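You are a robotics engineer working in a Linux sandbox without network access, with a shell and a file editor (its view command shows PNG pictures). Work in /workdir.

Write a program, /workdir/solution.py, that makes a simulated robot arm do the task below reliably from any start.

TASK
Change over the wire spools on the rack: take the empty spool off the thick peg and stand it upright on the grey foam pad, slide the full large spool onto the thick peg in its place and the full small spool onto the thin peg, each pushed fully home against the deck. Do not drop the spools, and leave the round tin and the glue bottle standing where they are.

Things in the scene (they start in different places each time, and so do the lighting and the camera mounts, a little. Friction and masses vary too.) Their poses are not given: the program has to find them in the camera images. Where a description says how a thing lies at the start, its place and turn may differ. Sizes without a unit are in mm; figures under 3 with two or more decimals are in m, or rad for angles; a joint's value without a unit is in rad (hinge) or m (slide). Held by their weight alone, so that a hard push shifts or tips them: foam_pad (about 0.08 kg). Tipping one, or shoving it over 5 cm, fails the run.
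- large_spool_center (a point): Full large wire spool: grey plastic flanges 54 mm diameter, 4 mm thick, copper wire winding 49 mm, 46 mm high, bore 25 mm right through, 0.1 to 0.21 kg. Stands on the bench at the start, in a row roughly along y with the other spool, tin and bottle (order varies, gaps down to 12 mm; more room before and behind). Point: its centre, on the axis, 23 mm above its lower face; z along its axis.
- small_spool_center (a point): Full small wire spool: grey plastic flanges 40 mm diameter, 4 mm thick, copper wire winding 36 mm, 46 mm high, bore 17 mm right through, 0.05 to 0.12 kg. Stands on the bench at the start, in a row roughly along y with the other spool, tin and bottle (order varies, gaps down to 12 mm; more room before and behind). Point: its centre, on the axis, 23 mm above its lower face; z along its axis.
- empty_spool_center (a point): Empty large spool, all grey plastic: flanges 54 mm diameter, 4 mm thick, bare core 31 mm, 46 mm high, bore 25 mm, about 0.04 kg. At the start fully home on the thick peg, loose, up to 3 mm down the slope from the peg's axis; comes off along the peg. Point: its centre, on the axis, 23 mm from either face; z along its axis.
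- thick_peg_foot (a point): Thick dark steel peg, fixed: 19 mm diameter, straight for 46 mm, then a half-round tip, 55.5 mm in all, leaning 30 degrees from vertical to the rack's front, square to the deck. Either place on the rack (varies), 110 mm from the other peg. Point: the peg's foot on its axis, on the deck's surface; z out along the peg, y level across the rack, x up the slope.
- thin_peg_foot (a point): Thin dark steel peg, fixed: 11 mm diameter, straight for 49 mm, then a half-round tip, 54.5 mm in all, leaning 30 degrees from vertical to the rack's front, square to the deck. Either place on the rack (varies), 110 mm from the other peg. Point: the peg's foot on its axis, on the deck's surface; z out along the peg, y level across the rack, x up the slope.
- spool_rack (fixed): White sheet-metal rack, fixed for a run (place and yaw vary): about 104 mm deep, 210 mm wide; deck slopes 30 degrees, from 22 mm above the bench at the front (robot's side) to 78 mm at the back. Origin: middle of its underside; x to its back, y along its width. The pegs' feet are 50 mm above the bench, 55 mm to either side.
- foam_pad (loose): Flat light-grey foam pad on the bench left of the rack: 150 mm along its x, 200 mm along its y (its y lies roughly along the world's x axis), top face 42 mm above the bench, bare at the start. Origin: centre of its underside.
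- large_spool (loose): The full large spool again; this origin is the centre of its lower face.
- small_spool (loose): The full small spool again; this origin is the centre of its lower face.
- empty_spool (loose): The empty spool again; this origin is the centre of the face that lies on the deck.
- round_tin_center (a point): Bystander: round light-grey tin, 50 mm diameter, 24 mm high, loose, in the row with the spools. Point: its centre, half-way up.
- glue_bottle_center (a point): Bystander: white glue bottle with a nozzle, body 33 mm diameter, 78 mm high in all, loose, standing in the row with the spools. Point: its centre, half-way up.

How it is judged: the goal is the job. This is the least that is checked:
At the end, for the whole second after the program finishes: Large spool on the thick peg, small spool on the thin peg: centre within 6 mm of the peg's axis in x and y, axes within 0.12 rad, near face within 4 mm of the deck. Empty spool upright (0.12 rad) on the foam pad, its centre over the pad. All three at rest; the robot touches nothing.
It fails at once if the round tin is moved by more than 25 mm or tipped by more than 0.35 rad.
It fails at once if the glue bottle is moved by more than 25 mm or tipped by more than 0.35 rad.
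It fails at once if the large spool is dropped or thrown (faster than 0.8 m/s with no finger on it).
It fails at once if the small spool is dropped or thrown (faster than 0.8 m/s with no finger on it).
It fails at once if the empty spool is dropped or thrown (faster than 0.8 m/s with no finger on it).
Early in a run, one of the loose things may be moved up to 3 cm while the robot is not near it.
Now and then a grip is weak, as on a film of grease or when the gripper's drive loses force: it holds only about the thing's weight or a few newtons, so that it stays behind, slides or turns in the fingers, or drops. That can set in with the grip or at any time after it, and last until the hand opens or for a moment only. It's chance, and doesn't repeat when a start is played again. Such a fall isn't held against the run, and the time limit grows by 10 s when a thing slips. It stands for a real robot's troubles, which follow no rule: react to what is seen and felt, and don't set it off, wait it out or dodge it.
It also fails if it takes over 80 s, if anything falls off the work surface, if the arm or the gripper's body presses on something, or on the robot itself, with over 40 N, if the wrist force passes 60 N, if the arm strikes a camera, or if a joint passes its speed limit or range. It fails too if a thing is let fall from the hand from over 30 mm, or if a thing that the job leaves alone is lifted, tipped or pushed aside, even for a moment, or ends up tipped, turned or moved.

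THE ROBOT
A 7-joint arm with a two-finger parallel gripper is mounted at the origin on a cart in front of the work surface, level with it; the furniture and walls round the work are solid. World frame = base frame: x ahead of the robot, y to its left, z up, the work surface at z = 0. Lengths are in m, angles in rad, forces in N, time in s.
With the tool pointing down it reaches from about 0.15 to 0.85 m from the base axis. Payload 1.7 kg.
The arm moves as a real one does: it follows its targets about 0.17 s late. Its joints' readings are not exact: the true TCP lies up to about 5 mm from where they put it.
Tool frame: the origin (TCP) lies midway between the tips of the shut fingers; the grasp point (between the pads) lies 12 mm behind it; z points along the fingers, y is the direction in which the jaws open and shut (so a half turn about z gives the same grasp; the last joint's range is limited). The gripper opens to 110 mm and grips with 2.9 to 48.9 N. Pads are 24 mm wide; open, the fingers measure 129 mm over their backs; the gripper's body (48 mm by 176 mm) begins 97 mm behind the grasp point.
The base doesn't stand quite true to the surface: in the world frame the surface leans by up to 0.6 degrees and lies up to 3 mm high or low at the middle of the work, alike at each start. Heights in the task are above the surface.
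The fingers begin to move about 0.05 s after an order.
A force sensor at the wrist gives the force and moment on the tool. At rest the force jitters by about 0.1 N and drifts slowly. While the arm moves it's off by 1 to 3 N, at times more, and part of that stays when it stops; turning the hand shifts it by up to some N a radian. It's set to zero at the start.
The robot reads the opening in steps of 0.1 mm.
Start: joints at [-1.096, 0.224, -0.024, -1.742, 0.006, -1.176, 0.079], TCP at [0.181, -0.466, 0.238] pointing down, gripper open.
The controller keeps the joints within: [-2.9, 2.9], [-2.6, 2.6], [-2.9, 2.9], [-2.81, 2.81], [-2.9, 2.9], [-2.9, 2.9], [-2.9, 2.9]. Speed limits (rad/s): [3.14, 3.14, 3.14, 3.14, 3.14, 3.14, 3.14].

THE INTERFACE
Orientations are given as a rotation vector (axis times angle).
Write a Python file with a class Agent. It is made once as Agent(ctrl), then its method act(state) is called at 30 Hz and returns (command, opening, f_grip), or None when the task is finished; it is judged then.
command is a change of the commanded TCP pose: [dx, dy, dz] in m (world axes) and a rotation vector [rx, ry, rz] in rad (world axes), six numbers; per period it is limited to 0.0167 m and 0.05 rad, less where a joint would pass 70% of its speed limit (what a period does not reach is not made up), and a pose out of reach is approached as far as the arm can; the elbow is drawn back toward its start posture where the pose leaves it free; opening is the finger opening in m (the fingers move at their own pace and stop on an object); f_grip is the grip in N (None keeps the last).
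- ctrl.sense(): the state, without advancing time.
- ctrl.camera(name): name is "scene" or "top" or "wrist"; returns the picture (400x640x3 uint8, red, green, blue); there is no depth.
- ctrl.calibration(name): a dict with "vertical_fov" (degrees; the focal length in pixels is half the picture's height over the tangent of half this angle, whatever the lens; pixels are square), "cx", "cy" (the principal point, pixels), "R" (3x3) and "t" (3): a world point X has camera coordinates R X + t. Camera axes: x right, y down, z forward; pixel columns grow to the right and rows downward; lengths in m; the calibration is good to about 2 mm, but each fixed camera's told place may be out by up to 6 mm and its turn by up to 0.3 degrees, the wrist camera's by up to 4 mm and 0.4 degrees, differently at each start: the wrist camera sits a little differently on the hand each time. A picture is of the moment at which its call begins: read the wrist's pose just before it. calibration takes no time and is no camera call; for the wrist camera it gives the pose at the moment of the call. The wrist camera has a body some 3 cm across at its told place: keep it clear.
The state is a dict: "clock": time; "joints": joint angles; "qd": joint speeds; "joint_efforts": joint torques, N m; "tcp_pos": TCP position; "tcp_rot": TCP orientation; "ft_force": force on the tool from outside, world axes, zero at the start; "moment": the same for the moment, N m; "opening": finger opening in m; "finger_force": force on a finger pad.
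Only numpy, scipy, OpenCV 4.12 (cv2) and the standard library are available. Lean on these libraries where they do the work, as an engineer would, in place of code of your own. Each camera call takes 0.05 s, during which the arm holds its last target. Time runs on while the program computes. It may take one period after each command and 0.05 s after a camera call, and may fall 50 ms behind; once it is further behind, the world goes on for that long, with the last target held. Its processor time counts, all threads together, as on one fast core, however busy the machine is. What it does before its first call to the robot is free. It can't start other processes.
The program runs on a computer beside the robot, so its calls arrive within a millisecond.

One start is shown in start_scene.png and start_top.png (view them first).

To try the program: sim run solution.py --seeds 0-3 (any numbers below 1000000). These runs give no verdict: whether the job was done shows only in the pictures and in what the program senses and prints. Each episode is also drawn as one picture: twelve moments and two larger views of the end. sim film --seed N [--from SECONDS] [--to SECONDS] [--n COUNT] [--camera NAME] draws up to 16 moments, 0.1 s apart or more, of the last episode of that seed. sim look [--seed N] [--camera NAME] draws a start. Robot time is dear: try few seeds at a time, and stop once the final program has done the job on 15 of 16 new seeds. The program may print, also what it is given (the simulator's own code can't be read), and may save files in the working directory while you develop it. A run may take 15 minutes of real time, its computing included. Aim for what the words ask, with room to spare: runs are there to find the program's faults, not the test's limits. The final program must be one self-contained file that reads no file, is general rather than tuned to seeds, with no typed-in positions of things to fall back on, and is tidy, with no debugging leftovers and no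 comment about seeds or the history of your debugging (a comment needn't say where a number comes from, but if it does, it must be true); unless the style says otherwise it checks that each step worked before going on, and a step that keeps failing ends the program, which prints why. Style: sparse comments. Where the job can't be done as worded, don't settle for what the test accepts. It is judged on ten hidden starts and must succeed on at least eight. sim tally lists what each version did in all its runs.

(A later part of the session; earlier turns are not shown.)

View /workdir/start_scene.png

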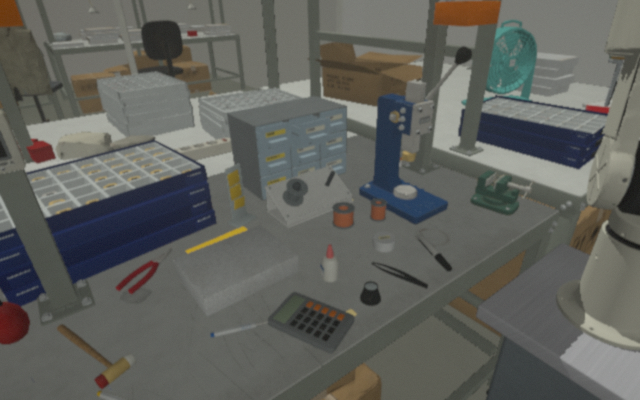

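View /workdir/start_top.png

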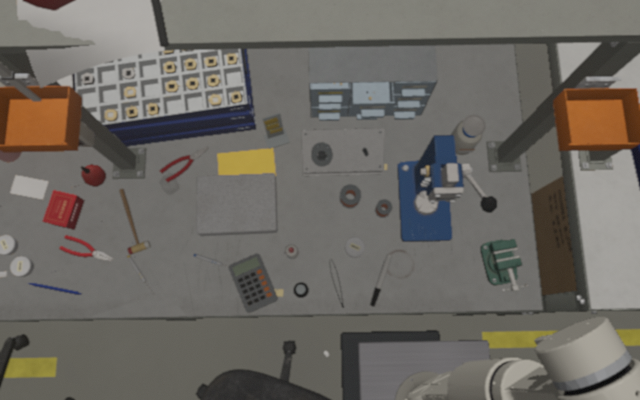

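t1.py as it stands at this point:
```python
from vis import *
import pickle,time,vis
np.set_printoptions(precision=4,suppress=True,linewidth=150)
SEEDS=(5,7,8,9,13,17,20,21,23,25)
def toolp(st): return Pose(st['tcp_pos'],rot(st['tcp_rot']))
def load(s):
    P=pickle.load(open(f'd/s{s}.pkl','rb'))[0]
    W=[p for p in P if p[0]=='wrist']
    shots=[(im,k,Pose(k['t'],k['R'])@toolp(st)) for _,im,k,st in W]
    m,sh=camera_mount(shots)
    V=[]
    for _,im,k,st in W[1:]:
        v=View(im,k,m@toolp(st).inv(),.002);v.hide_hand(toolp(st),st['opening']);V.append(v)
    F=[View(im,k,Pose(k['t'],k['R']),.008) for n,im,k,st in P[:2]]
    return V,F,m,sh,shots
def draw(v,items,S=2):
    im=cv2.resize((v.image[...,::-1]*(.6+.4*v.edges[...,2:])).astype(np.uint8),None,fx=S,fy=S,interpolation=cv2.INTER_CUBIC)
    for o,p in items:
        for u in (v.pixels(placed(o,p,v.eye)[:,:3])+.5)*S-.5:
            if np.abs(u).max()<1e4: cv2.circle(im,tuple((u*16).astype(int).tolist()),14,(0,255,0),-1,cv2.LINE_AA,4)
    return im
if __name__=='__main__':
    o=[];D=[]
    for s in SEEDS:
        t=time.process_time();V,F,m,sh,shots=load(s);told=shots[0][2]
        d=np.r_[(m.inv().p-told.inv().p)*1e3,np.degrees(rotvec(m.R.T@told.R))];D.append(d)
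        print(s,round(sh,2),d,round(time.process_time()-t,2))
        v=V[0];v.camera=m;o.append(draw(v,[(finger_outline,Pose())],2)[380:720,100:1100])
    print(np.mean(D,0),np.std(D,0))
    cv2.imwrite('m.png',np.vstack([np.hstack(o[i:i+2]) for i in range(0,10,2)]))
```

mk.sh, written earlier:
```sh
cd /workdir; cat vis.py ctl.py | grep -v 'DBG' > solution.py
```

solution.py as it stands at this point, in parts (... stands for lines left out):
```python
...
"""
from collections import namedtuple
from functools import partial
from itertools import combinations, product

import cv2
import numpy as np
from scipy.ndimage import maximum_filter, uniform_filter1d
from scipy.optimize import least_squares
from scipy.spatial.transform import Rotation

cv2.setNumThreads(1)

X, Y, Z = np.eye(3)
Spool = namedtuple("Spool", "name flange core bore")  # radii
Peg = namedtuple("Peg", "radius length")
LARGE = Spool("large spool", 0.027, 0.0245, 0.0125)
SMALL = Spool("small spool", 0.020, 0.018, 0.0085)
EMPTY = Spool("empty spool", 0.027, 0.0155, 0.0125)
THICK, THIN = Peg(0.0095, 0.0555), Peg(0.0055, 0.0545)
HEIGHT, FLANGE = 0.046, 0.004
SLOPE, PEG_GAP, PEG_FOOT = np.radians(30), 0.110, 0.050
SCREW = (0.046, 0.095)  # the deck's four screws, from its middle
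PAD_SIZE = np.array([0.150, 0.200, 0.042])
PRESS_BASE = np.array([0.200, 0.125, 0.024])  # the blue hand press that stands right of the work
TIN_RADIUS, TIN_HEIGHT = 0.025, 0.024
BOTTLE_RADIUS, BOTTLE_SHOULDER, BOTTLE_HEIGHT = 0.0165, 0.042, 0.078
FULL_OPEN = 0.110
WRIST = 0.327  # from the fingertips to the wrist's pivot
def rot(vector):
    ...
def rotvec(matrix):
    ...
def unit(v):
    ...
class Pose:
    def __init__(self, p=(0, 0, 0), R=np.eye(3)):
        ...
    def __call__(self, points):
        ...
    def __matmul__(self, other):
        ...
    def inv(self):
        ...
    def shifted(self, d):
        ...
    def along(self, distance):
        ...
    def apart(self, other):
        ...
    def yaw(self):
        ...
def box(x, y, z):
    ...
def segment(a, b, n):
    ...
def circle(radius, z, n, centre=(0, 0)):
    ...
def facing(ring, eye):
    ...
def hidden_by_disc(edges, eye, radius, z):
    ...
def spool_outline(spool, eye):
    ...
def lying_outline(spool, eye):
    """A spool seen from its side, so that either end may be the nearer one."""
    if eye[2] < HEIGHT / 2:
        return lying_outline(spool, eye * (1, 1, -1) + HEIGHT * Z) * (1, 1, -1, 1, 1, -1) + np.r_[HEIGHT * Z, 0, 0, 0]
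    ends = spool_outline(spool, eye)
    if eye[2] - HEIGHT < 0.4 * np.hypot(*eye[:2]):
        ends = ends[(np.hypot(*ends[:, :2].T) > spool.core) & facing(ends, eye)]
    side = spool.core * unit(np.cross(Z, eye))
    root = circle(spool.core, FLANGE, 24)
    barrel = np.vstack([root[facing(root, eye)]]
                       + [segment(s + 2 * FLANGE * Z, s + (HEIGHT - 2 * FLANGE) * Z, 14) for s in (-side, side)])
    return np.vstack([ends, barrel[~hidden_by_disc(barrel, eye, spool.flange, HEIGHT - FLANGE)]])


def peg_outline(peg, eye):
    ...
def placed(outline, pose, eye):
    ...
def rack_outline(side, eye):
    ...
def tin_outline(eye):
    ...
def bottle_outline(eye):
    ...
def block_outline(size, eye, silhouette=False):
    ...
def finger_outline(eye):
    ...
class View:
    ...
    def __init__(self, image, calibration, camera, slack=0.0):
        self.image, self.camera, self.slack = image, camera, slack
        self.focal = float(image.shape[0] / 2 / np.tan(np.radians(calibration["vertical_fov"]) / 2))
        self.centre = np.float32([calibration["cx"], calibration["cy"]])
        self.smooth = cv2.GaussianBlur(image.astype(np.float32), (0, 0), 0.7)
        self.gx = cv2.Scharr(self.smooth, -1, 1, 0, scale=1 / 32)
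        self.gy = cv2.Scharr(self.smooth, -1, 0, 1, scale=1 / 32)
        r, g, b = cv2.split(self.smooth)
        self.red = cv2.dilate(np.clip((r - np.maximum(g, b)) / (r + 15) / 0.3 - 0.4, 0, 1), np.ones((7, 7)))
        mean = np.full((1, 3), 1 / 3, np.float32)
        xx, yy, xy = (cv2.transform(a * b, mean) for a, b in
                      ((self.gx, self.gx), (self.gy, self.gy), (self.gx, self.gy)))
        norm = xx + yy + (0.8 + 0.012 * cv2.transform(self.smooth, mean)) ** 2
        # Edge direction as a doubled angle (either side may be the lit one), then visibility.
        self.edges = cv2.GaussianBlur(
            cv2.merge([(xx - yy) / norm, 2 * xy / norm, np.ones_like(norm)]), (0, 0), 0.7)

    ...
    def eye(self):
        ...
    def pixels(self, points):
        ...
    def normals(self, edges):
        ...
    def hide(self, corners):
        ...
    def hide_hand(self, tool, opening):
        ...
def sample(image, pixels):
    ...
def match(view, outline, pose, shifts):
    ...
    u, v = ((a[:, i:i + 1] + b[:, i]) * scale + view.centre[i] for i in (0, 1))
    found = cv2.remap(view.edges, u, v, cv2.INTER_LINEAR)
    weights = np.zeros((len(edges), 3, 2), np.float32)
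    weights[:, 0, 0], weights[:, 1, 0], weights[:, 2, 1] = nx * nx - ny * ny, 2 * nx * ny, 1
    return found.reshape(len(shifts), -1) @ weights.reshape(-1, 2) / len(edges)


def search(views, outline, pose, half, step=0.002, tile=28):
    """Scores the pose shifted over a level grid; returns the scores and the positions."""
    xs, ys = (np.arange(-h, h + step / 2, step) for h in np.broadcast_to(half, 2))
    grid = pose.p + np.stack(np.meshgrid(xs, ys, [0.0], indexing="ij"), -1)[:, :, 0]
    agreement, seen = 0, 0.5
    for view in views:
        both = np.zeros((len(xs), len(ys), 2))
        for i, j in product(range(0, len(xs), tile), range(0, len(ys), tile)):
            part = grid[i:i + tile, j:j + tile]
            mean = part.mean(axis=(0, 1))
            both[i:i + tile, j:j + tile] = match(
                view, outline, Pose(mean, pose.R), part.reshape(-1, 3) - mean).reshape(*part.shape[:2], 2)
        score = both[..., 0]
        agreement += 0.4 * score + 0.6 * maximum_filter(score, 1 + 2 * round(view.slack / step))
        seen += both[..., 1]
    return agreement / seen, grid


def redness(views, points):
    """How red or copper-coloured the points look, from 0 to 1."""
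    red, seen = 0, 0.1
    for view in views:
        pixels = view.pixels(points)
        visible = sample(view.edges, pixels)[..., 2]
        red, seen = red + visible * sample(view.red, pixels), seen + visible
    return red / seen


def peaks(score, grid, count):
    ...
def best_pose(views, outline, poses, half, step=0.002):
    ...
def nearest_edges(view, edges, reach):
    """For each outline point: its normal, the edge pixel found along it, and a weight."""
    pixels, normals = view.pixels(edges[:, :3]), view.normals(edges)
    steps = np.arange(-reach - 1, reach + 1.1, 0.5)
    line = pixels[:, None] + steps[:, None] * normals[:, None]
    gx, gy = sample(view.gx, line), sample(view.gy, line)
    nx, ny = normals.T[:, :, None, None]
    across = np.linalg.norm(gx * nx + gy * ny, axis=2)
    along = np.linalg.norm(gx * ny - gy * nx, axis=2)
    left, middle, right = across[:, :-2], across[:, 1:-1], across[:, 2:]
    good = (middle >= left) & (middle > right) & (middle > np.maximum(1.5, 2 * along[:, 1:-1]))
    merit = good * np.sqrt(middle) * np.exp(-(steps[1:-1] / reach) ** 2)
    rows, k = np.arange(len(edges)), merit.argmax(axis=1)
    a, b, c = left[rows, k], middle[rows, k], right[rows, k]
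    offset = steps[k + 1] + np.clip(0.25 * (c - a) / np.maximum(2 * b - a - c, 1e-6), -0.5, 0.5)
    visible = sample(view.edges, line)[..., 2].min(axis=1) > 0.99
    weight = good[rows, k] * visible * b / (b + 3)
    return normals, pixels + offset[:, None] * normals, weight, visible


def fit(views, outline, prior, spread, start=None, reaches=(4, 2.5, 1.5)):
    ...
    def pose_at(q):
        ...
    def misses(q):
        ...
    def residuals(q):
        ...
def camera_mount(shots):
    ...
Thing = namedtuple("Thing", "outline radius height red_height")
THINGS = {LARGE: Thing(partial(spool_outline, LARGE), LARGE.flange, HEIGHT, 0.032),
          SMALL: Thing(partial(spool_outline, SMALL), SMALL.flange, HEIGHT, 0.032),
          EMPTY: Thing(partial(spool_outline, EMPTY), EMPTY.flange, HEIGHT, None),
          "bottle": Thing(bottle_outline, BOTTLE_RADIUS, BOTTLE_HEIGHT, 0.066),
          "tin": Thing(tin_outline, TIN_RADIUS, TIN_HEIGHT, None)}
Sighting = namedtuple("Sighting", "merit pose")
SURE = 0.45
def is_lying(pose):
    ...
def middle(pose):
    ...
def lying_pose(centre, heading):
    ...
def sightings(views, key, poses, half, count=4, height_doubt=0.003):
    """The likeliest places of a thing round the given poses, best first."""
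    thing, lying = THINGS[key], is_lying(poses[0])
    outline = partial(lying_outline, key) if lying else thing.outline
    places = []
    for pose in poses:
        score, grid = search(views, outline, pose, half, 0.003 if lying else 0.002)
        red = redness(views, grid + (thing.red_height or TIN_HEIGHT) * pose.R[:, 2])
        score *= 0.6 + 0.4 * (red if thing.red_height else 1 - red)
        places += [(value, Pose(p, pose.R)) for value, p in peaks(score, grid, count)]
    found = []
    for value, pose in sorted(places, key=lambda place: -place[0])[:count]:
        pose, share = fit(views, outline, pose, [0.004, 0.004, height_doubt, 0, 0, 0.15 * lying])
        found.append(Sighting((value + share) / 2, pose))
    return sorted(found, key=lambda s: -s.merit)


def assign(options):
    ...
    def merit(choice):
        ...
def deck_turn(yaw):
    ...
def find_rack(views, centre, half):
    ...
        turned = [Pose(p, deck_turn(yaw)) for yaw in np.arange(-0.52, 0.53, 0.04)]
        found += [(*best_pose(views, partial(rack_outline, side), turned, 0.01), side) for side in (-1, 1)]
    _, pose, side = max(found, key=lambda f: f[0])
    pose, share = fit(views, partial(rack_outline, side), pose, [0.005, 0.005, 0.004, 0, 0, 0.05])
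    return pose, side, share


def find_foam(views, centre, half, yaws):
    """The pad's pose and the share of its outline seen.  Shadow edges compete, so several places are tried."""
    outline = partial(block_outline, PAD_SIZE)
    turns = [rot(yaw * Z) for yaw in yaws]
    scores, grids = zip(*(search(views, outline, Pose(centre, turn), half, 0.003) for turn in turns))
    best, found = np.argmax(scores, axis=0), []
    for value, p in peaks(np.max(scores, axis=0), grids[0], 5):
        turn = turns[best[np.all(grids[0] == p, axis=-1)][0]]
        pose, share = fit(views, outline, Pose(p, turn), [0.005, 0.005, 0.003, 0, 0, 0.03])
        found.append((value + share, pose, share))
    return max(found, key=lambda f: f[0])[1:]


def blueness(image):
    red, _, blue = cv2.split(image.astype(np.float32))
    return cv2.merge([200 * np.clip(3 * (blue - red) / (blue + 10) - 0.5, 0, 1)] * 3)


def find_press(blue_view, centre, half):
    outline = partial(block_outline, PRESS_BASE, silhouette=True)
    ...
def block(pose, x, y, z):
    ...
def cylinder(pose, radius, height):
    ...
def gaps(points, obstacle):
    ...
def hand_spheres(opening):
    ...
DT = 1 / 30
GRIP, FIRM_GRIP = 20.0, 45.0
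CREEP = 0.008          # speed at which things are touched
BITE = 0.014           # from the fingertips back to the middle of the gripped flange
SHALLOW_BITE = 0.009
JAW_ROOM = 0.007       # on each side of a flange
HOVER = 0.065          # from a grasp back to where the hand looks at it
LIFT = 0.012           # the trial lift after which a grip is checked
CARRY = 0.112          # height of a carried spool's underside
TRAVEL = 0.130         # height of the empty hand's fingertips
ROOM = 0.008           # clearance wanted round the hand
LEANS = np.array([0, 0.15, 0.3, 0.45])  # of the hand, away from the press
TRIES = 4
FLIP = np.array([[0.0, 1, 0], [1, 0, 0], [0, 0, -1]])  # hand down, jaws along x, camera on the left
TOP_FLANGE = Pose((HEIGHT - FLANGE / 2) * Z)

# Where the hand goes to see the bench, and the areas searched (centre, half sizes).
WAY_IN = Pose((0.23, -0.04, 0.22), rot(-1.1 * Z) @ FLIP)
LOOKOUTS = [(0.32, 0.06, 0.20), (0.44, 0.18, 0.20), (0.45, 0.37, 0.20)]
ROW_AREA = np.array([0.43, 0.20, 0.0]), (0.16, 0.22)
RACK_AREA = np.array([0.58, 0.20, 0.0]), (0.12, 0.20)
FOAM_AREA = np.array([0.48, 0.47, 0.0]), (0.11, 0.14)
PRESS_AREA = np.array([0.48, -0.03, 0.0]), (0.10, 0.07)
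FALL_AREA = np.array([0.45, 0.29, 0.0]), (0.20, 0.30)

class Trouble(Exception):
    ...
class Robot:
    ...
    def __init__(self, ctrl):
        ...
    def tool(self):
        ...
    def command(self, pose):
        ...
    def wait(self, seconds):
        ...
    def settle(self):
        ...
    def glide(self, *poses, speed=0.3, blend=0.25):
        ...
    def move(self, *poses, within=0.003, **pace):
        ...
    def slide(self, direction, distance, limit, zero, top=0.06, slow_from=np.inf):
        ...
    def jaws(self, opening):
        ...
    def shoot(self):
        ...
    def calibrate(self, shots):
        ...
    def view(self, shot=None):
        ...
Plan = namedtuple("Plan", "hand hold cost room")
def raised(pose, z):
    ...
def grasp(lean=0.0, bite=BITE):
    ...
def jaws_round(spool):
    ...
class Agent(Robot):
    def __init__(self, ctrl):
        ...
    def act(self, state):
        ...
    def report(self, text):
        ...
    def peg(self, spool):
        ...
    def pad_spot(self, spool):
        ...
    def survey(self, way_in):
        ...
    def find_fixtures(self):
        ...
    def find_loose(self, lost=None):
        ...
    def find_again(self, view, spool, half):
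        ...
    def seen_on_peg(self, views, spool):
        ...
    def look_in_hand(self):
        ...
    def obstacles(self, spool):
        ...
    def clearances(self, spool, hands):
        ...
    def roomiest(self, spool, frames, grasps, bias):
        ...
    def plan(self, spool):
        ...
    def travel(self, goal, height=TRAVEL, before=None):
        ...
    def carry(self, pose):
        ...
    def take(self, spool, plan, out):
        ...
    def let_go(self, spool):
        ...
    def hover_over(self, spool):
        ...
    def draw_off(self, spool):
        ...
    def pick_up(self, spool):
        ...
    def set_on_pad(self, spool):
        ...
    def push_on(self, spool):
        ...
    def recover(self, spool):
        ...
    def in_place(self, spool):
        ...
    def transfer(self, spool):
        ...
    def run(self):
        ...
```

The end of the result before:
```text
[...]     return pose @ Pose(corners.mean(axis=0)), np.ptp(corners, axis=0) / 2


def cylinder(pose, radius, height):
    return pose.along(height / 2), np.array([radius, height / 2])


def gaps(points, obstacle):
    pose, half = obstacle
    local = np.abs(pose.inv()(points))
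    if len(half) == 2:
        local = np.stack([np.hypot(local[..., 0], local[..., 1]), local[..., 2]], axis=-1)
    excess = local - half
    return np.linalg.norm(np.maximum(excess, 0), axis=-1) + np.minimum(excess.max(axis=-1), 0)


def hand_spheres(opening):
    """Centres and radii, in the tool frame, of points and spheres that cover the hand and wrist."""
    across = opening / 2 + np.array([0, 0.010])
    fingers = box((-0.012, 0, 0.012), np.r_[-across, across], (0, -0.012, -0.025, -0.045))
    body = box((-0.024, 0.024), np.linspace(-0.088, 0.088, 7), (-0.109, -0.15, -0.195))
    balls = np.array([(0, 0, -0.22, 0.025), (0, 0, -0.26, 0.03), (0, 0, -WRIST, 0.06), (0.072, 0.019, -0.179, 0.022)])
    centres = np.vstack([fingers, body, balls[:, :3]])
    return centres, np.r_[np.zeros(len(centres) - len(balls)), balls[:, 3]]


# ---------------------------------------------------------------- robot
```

```bash
cd /workdir; cat > t7.py <<'E'
from t1 import *
import glob
def sets():
    for f in sorted(glob.glob('d/r*.pkl')):
        sh,log,m,p=pickle.load(open(f,'rb'));m=Pose(*m);v=[]
        for s in sh[1:3]:
            t=Pose(s[3],s[4]);w=View(s[1],s[2],m@t.inv(),.002);w.hide_hand(t,s[5]);v.append(w)
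        yield f,v
    for s in SEEDS: yield s,load(s)[0][1:]
def speckle(view):
    g=view.smooth.mean(axis=2)
    d=np.abs(g-cv2.medianBlur(g,5))/(g+10)
    return cv2.medianBlur(np.uint8(np.clip(d*10000,0,255)),9)
if __name__=='__main__':
  o=[]
  for n,v in sets(): o.append(speckle(v[1])[:320,150:500]);print(n,end=' ')
  cv2.imwrite('m.png',np.clip(np.vstack([np.hstack(o[i:i+5]) for i in range(0,20,5)])*3.,0,255))
E
python3 t7.py
```

View /workdir/m.png

```text
d/r1.pkl d/r13.pkl d/r20.pkl d/r21.pkl d/r23.pkl d/r24.pkl d/r25.pkl d/r5.pkl d/r7.pkl d/r9.pkl 5 7 8 9 13 17 20 21 23 25 
[ WARN:0@2.453] global loadsave.cpp:1063 imwrite_ Unsupported depth image for selected encoder is fallbacked to CV_8U.
```

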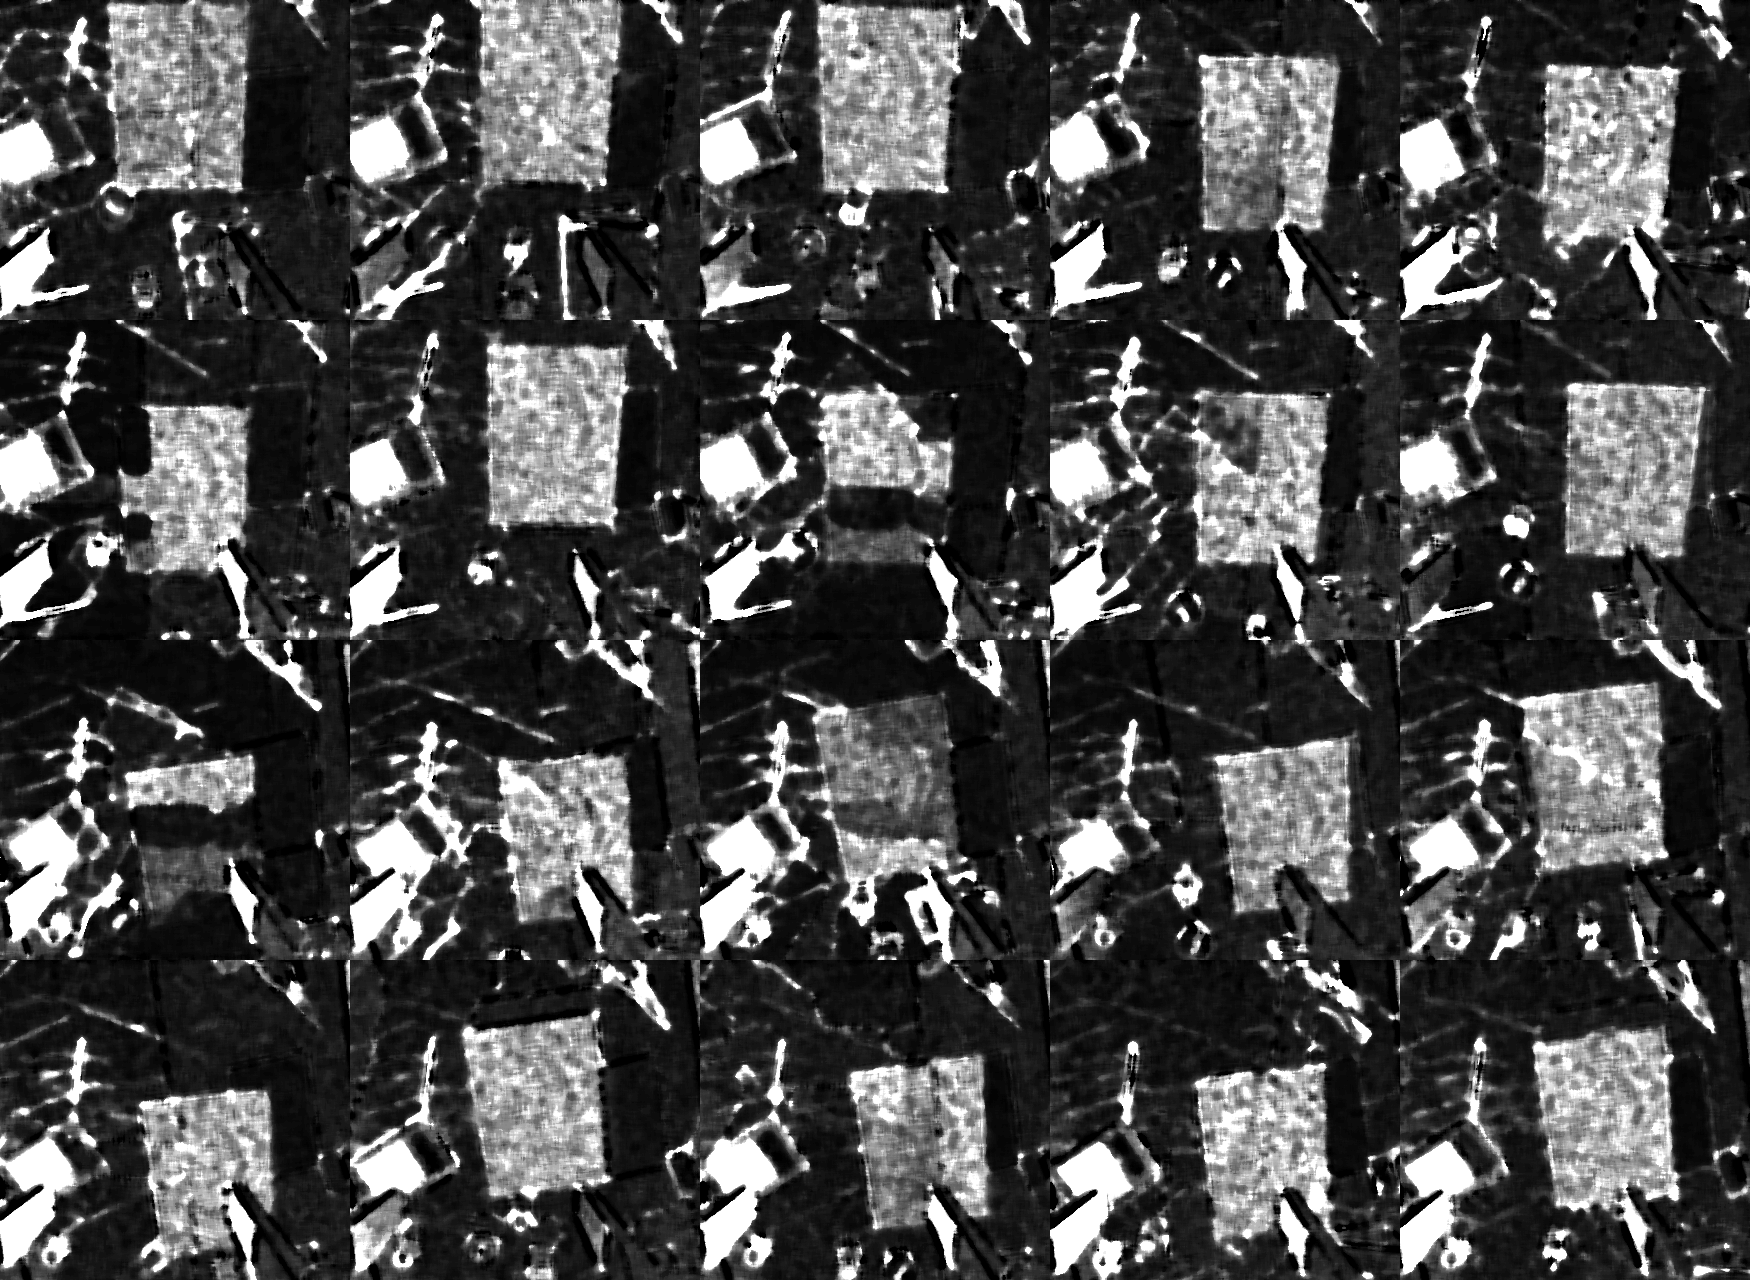

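```bash
cd /workdir; python3 - <<'E'
s=open('vis.py').read()
a=s.index("def redness");b=s.index("def peaks")
s=s[:a]+'''def redness(view):
    """How red or copper-coloured each pixel's surroundings are, from 0 to 1."""
    r, g, b = cv2.split(view.smooth)
    return cv2.dilate(np.clip((r - np.maximum(g, b)) / (r + 15) / 0.3 - 0.4, 0, 1), np.ones((7, 7)))


def speckle(view):
    """How grainy, like foam, each pixel's surroundings are, from 0 to 1."""
    grey = view.smooth.mean(axis=2)
    grain = np.abs(grey - cv2.medianBlur(grey, 5)) / (grey + 10)
    grain = cv2.medianBlur(np.uint8(np.clip(10000 * grain, 0, 255)), 9)
    return np.clip((np.float32(grain) - 15) / 20, 0, 1)


def look_up(views, cue, points):
    """The mean of a cue at a grid of points, over the views that show them."""
    total, seen = 0, 0.1
    for view in views:
        pixels = view.pixels(points)
        visible = sample(view.edges, pixels)[..., 2]
        total, seen = total + visible * sample(cue(view), pixels), seen + visible
    return total / seen


'''+s[b:]
s=s.replace('''        r, g, b = cv2.split(self.smooth)
        self.red = cv2.dilate(np.clip((r - np.maximum(g, b)) / (r + 15) / 0.3 - 0.4, 0, 1), np.ones((7, 7)))
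''','')
s=s.replace("red = redness(views, grid","red = look_up(views, redness, grid")
s=s.replace('''def search(views, outline, pose, half, step=0.002, tile=28):
    """Scores the pose shifted over a level grid; returns the scores and the positions."""
    xs, ys = (np.arange(-h, h + step / 2, step) for h in np.broadcast_to(half, 2))
    grid = pose.p + np.stack(np.meshgrid(xs, ys, [0.0], indexing="ij"), -1)[:, :, 0]
''','''def level_grid(centre, half, step):
    xs, ys = (np.arange(-h, h + step / 2, step) for h in np.broadcast_to(half, 2))
    return centre + np.stack(np.meshgrid(xs, ys, [0.0], indexing="ij"), -1)[:, :, 0]


def search(views, outline, pose, half, step=0.002, tile=28):
    """Scores the pose shifted over a level grid; returns the scores and the positions."""
    grid = level_grid(pose.p, half, step)
    rows, columns = grid.shape[:2]
''').replace("np.zeros((len(xs), len(ys), 2))","np.zeros((rows, columns, 2))").replace("range(0, len(xs), tile), range(0, len(ys), tile)","range(0, rows, tile), range(0, columns, tile)")
a=s.index("def find_foam");b=s.index("def blueness")
s=s[:a]+'''def find_foam(views, centre, half, yaws):
    """The pad's pose and the share of its outline seen.  Its grain tells it from its shadow."""
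    outline, step, border = partial(block_outline, PAD_SIZE), 0.003, 35
    grain = look_up(views, speckle, level_grid(centre + PAD_SIZE[2] * Z, np.add(half, border * step), step))
    found = []
    for yaw in yaws:
        extent = np.abs(rot(np.round(yaw / (np.pi / 2)) * np.pi / 2 * Z) @ PAD_SIZE)[:2]
        filled = uniform_filter(grain, np.round(extent / step).astype(int))[border:, border:]
        score, grid = search(views, outline, Pose(centre, rot(yaw * Z)), half, step)
        value, p = peaks(score + filled[:score.shape[0], :score.shape[1]], grid, 1)[0]
        found.append((value, Pose(p, rot(yaw * Z))))
    return fit(views, outline, max(found, key=lambda f: f[0])[1], [0.005, 0.005, 0.002, 0, 0, 0.03])


'''+s[b:]
s=s.replace("maximum_filter, uniform_filter1d","maximum_filter, uniform_filter, uniform_filter1d")
s=s.replace("left, middle, right = across","left, mid, right = across").replace("(middle >= left) & (middle > right) & (middle >","(mid >= left) & (mid > right) & (mid >").replace("np.sqrt(middle)","np.sqrt(mid)").replace("middle[rows, k]","mid[rows, k]")
s=s.replace('''        return lying_outline(spool, eye * (1, 1, -1) + HEIGHT * Z) * (1, 1, -1, 1, 1, -1) + np.r_[HEIGHT * Z, 0, 0, 0]''','''        return placed(partial(lying_outline, spool), Pose(HEIGHT * Z, rot(np.pi * X)), eye)''').replace("if eye[2] < HEIGHT / 2:","if eye[2] < HEIGHT / 2 - 1e-6:")
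open('vis.py','w').write(s)
s=open('ctl.py').read()
s=s.replace("(0.45, 0.37, 0.20)","(0.45, 0.39, 0.20)")
open('ctl.py','w').write(s)
E
cat > t8.py <<'E'
from t7 import *
for n,v in sets():
    t=time.process_time();yaws=np.arange(-.2,.21,.04);p,sh=find_foam(v,np.array([.48,.47,0]),(.11,.14),np.r_[yaws,yaws+np.pi/2]);print(n,p.p,round(p.yaw,2),round(sh,2),round(time.process_time()-t,2))
sh,log,m,p=pickle.load(open('d/r25.pkl','rb'));V=[]
for s in sh:
  if 40<s[0]<44: t=Pose(s[3],s[4]);w=View(s[1],s[2],Pose(*m)@t.inv(),.002);w.hide_hand(t,s[5]);V.append(w)
t=time.process_time();print([(round(x.merit,2),middle(x.pose)) for x in sightings(V,EMPTY,[lying_pose(np.array([.45,.29,.066]),a) for a in np.arange(12)*np.pi/12],(.2,.3),3)],time.process_time()-t)
E
python3 t8.py; bash mk.sh; awk 'length>120{print FNR}' solution.py
```

```text
d/r1.pkl [ 0.4822  0.4722 -0.0032] 0.01 0.78 0.53
d/r13.pkl [ 0.4959  0.4756 -0.0013] -0.03 0.55 0.5
d/r20.pkl [ 0.4864  0.4666 -0.0017] 0.0 0.67 0.53
d/r21.pkl [ 0.5207  0.417  -0.0025] -0.01 0.7 0.5
d/r23.pkl [ 0.5114  0.4073 -0.0028] -0.04 0.4 0.52
d/r24.pkl [ 0.4877  0.3841 -0.0018] 0.0 0.8 0.54
d/r25.pkl [ 0.5095  0.441  -0.0027] -0.01 0.57 0.49
d/r5.pkl [ 0.4879  0.3963 -0.0026] -0.0 0.74 0.52
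d/r7.pkl [ 0.516   0.3977 -0.001 ] -0.02 0.59 0.51
d/r9.pkl [ 0.5382  0.4099 -0.0081] -0.02 0.75 0.55
5 [ 0.4882  0.3954 -0.0022] -0.0 0.86 0.49
7 [ 0.5166  0.4016 -0.0023] -0.03 0.73 0.5
8 [ 0.4907  0.4614 -0.002 ] 0.03 0.69 0.49
9 [ 0.5357  0.4072 -0.0025] -0.02 0.77 0.52
13 [ 0.4965  0.4756 -0.003 ] -0.03 0.69 0.52
17 [ 0.5033  0.3809 -0.0026] -0.04 0.66 0.54
20 [ 0.4877  0.4652 -0.0054] 0.0 0.68 0.55
21 [ 0.5206  0.4139 -0.0036] -0.01 0.86 0.53
23 [ 0.5111  0.4082 -0.0025] -0.04 0.68 0.5
25 [ 0.5097  0.4512 -0.0021] -0.02 0.65 0.52
[(np.float64(0.68), array([0.5008, 0.4524, 0.0643])), (np.float64(0.49), array([0.5005, 0.4522, 0.0664])), (np.float64(0.43), array([0.499 , 0.4516, 0.0666]))] 1.9667002720000006
```

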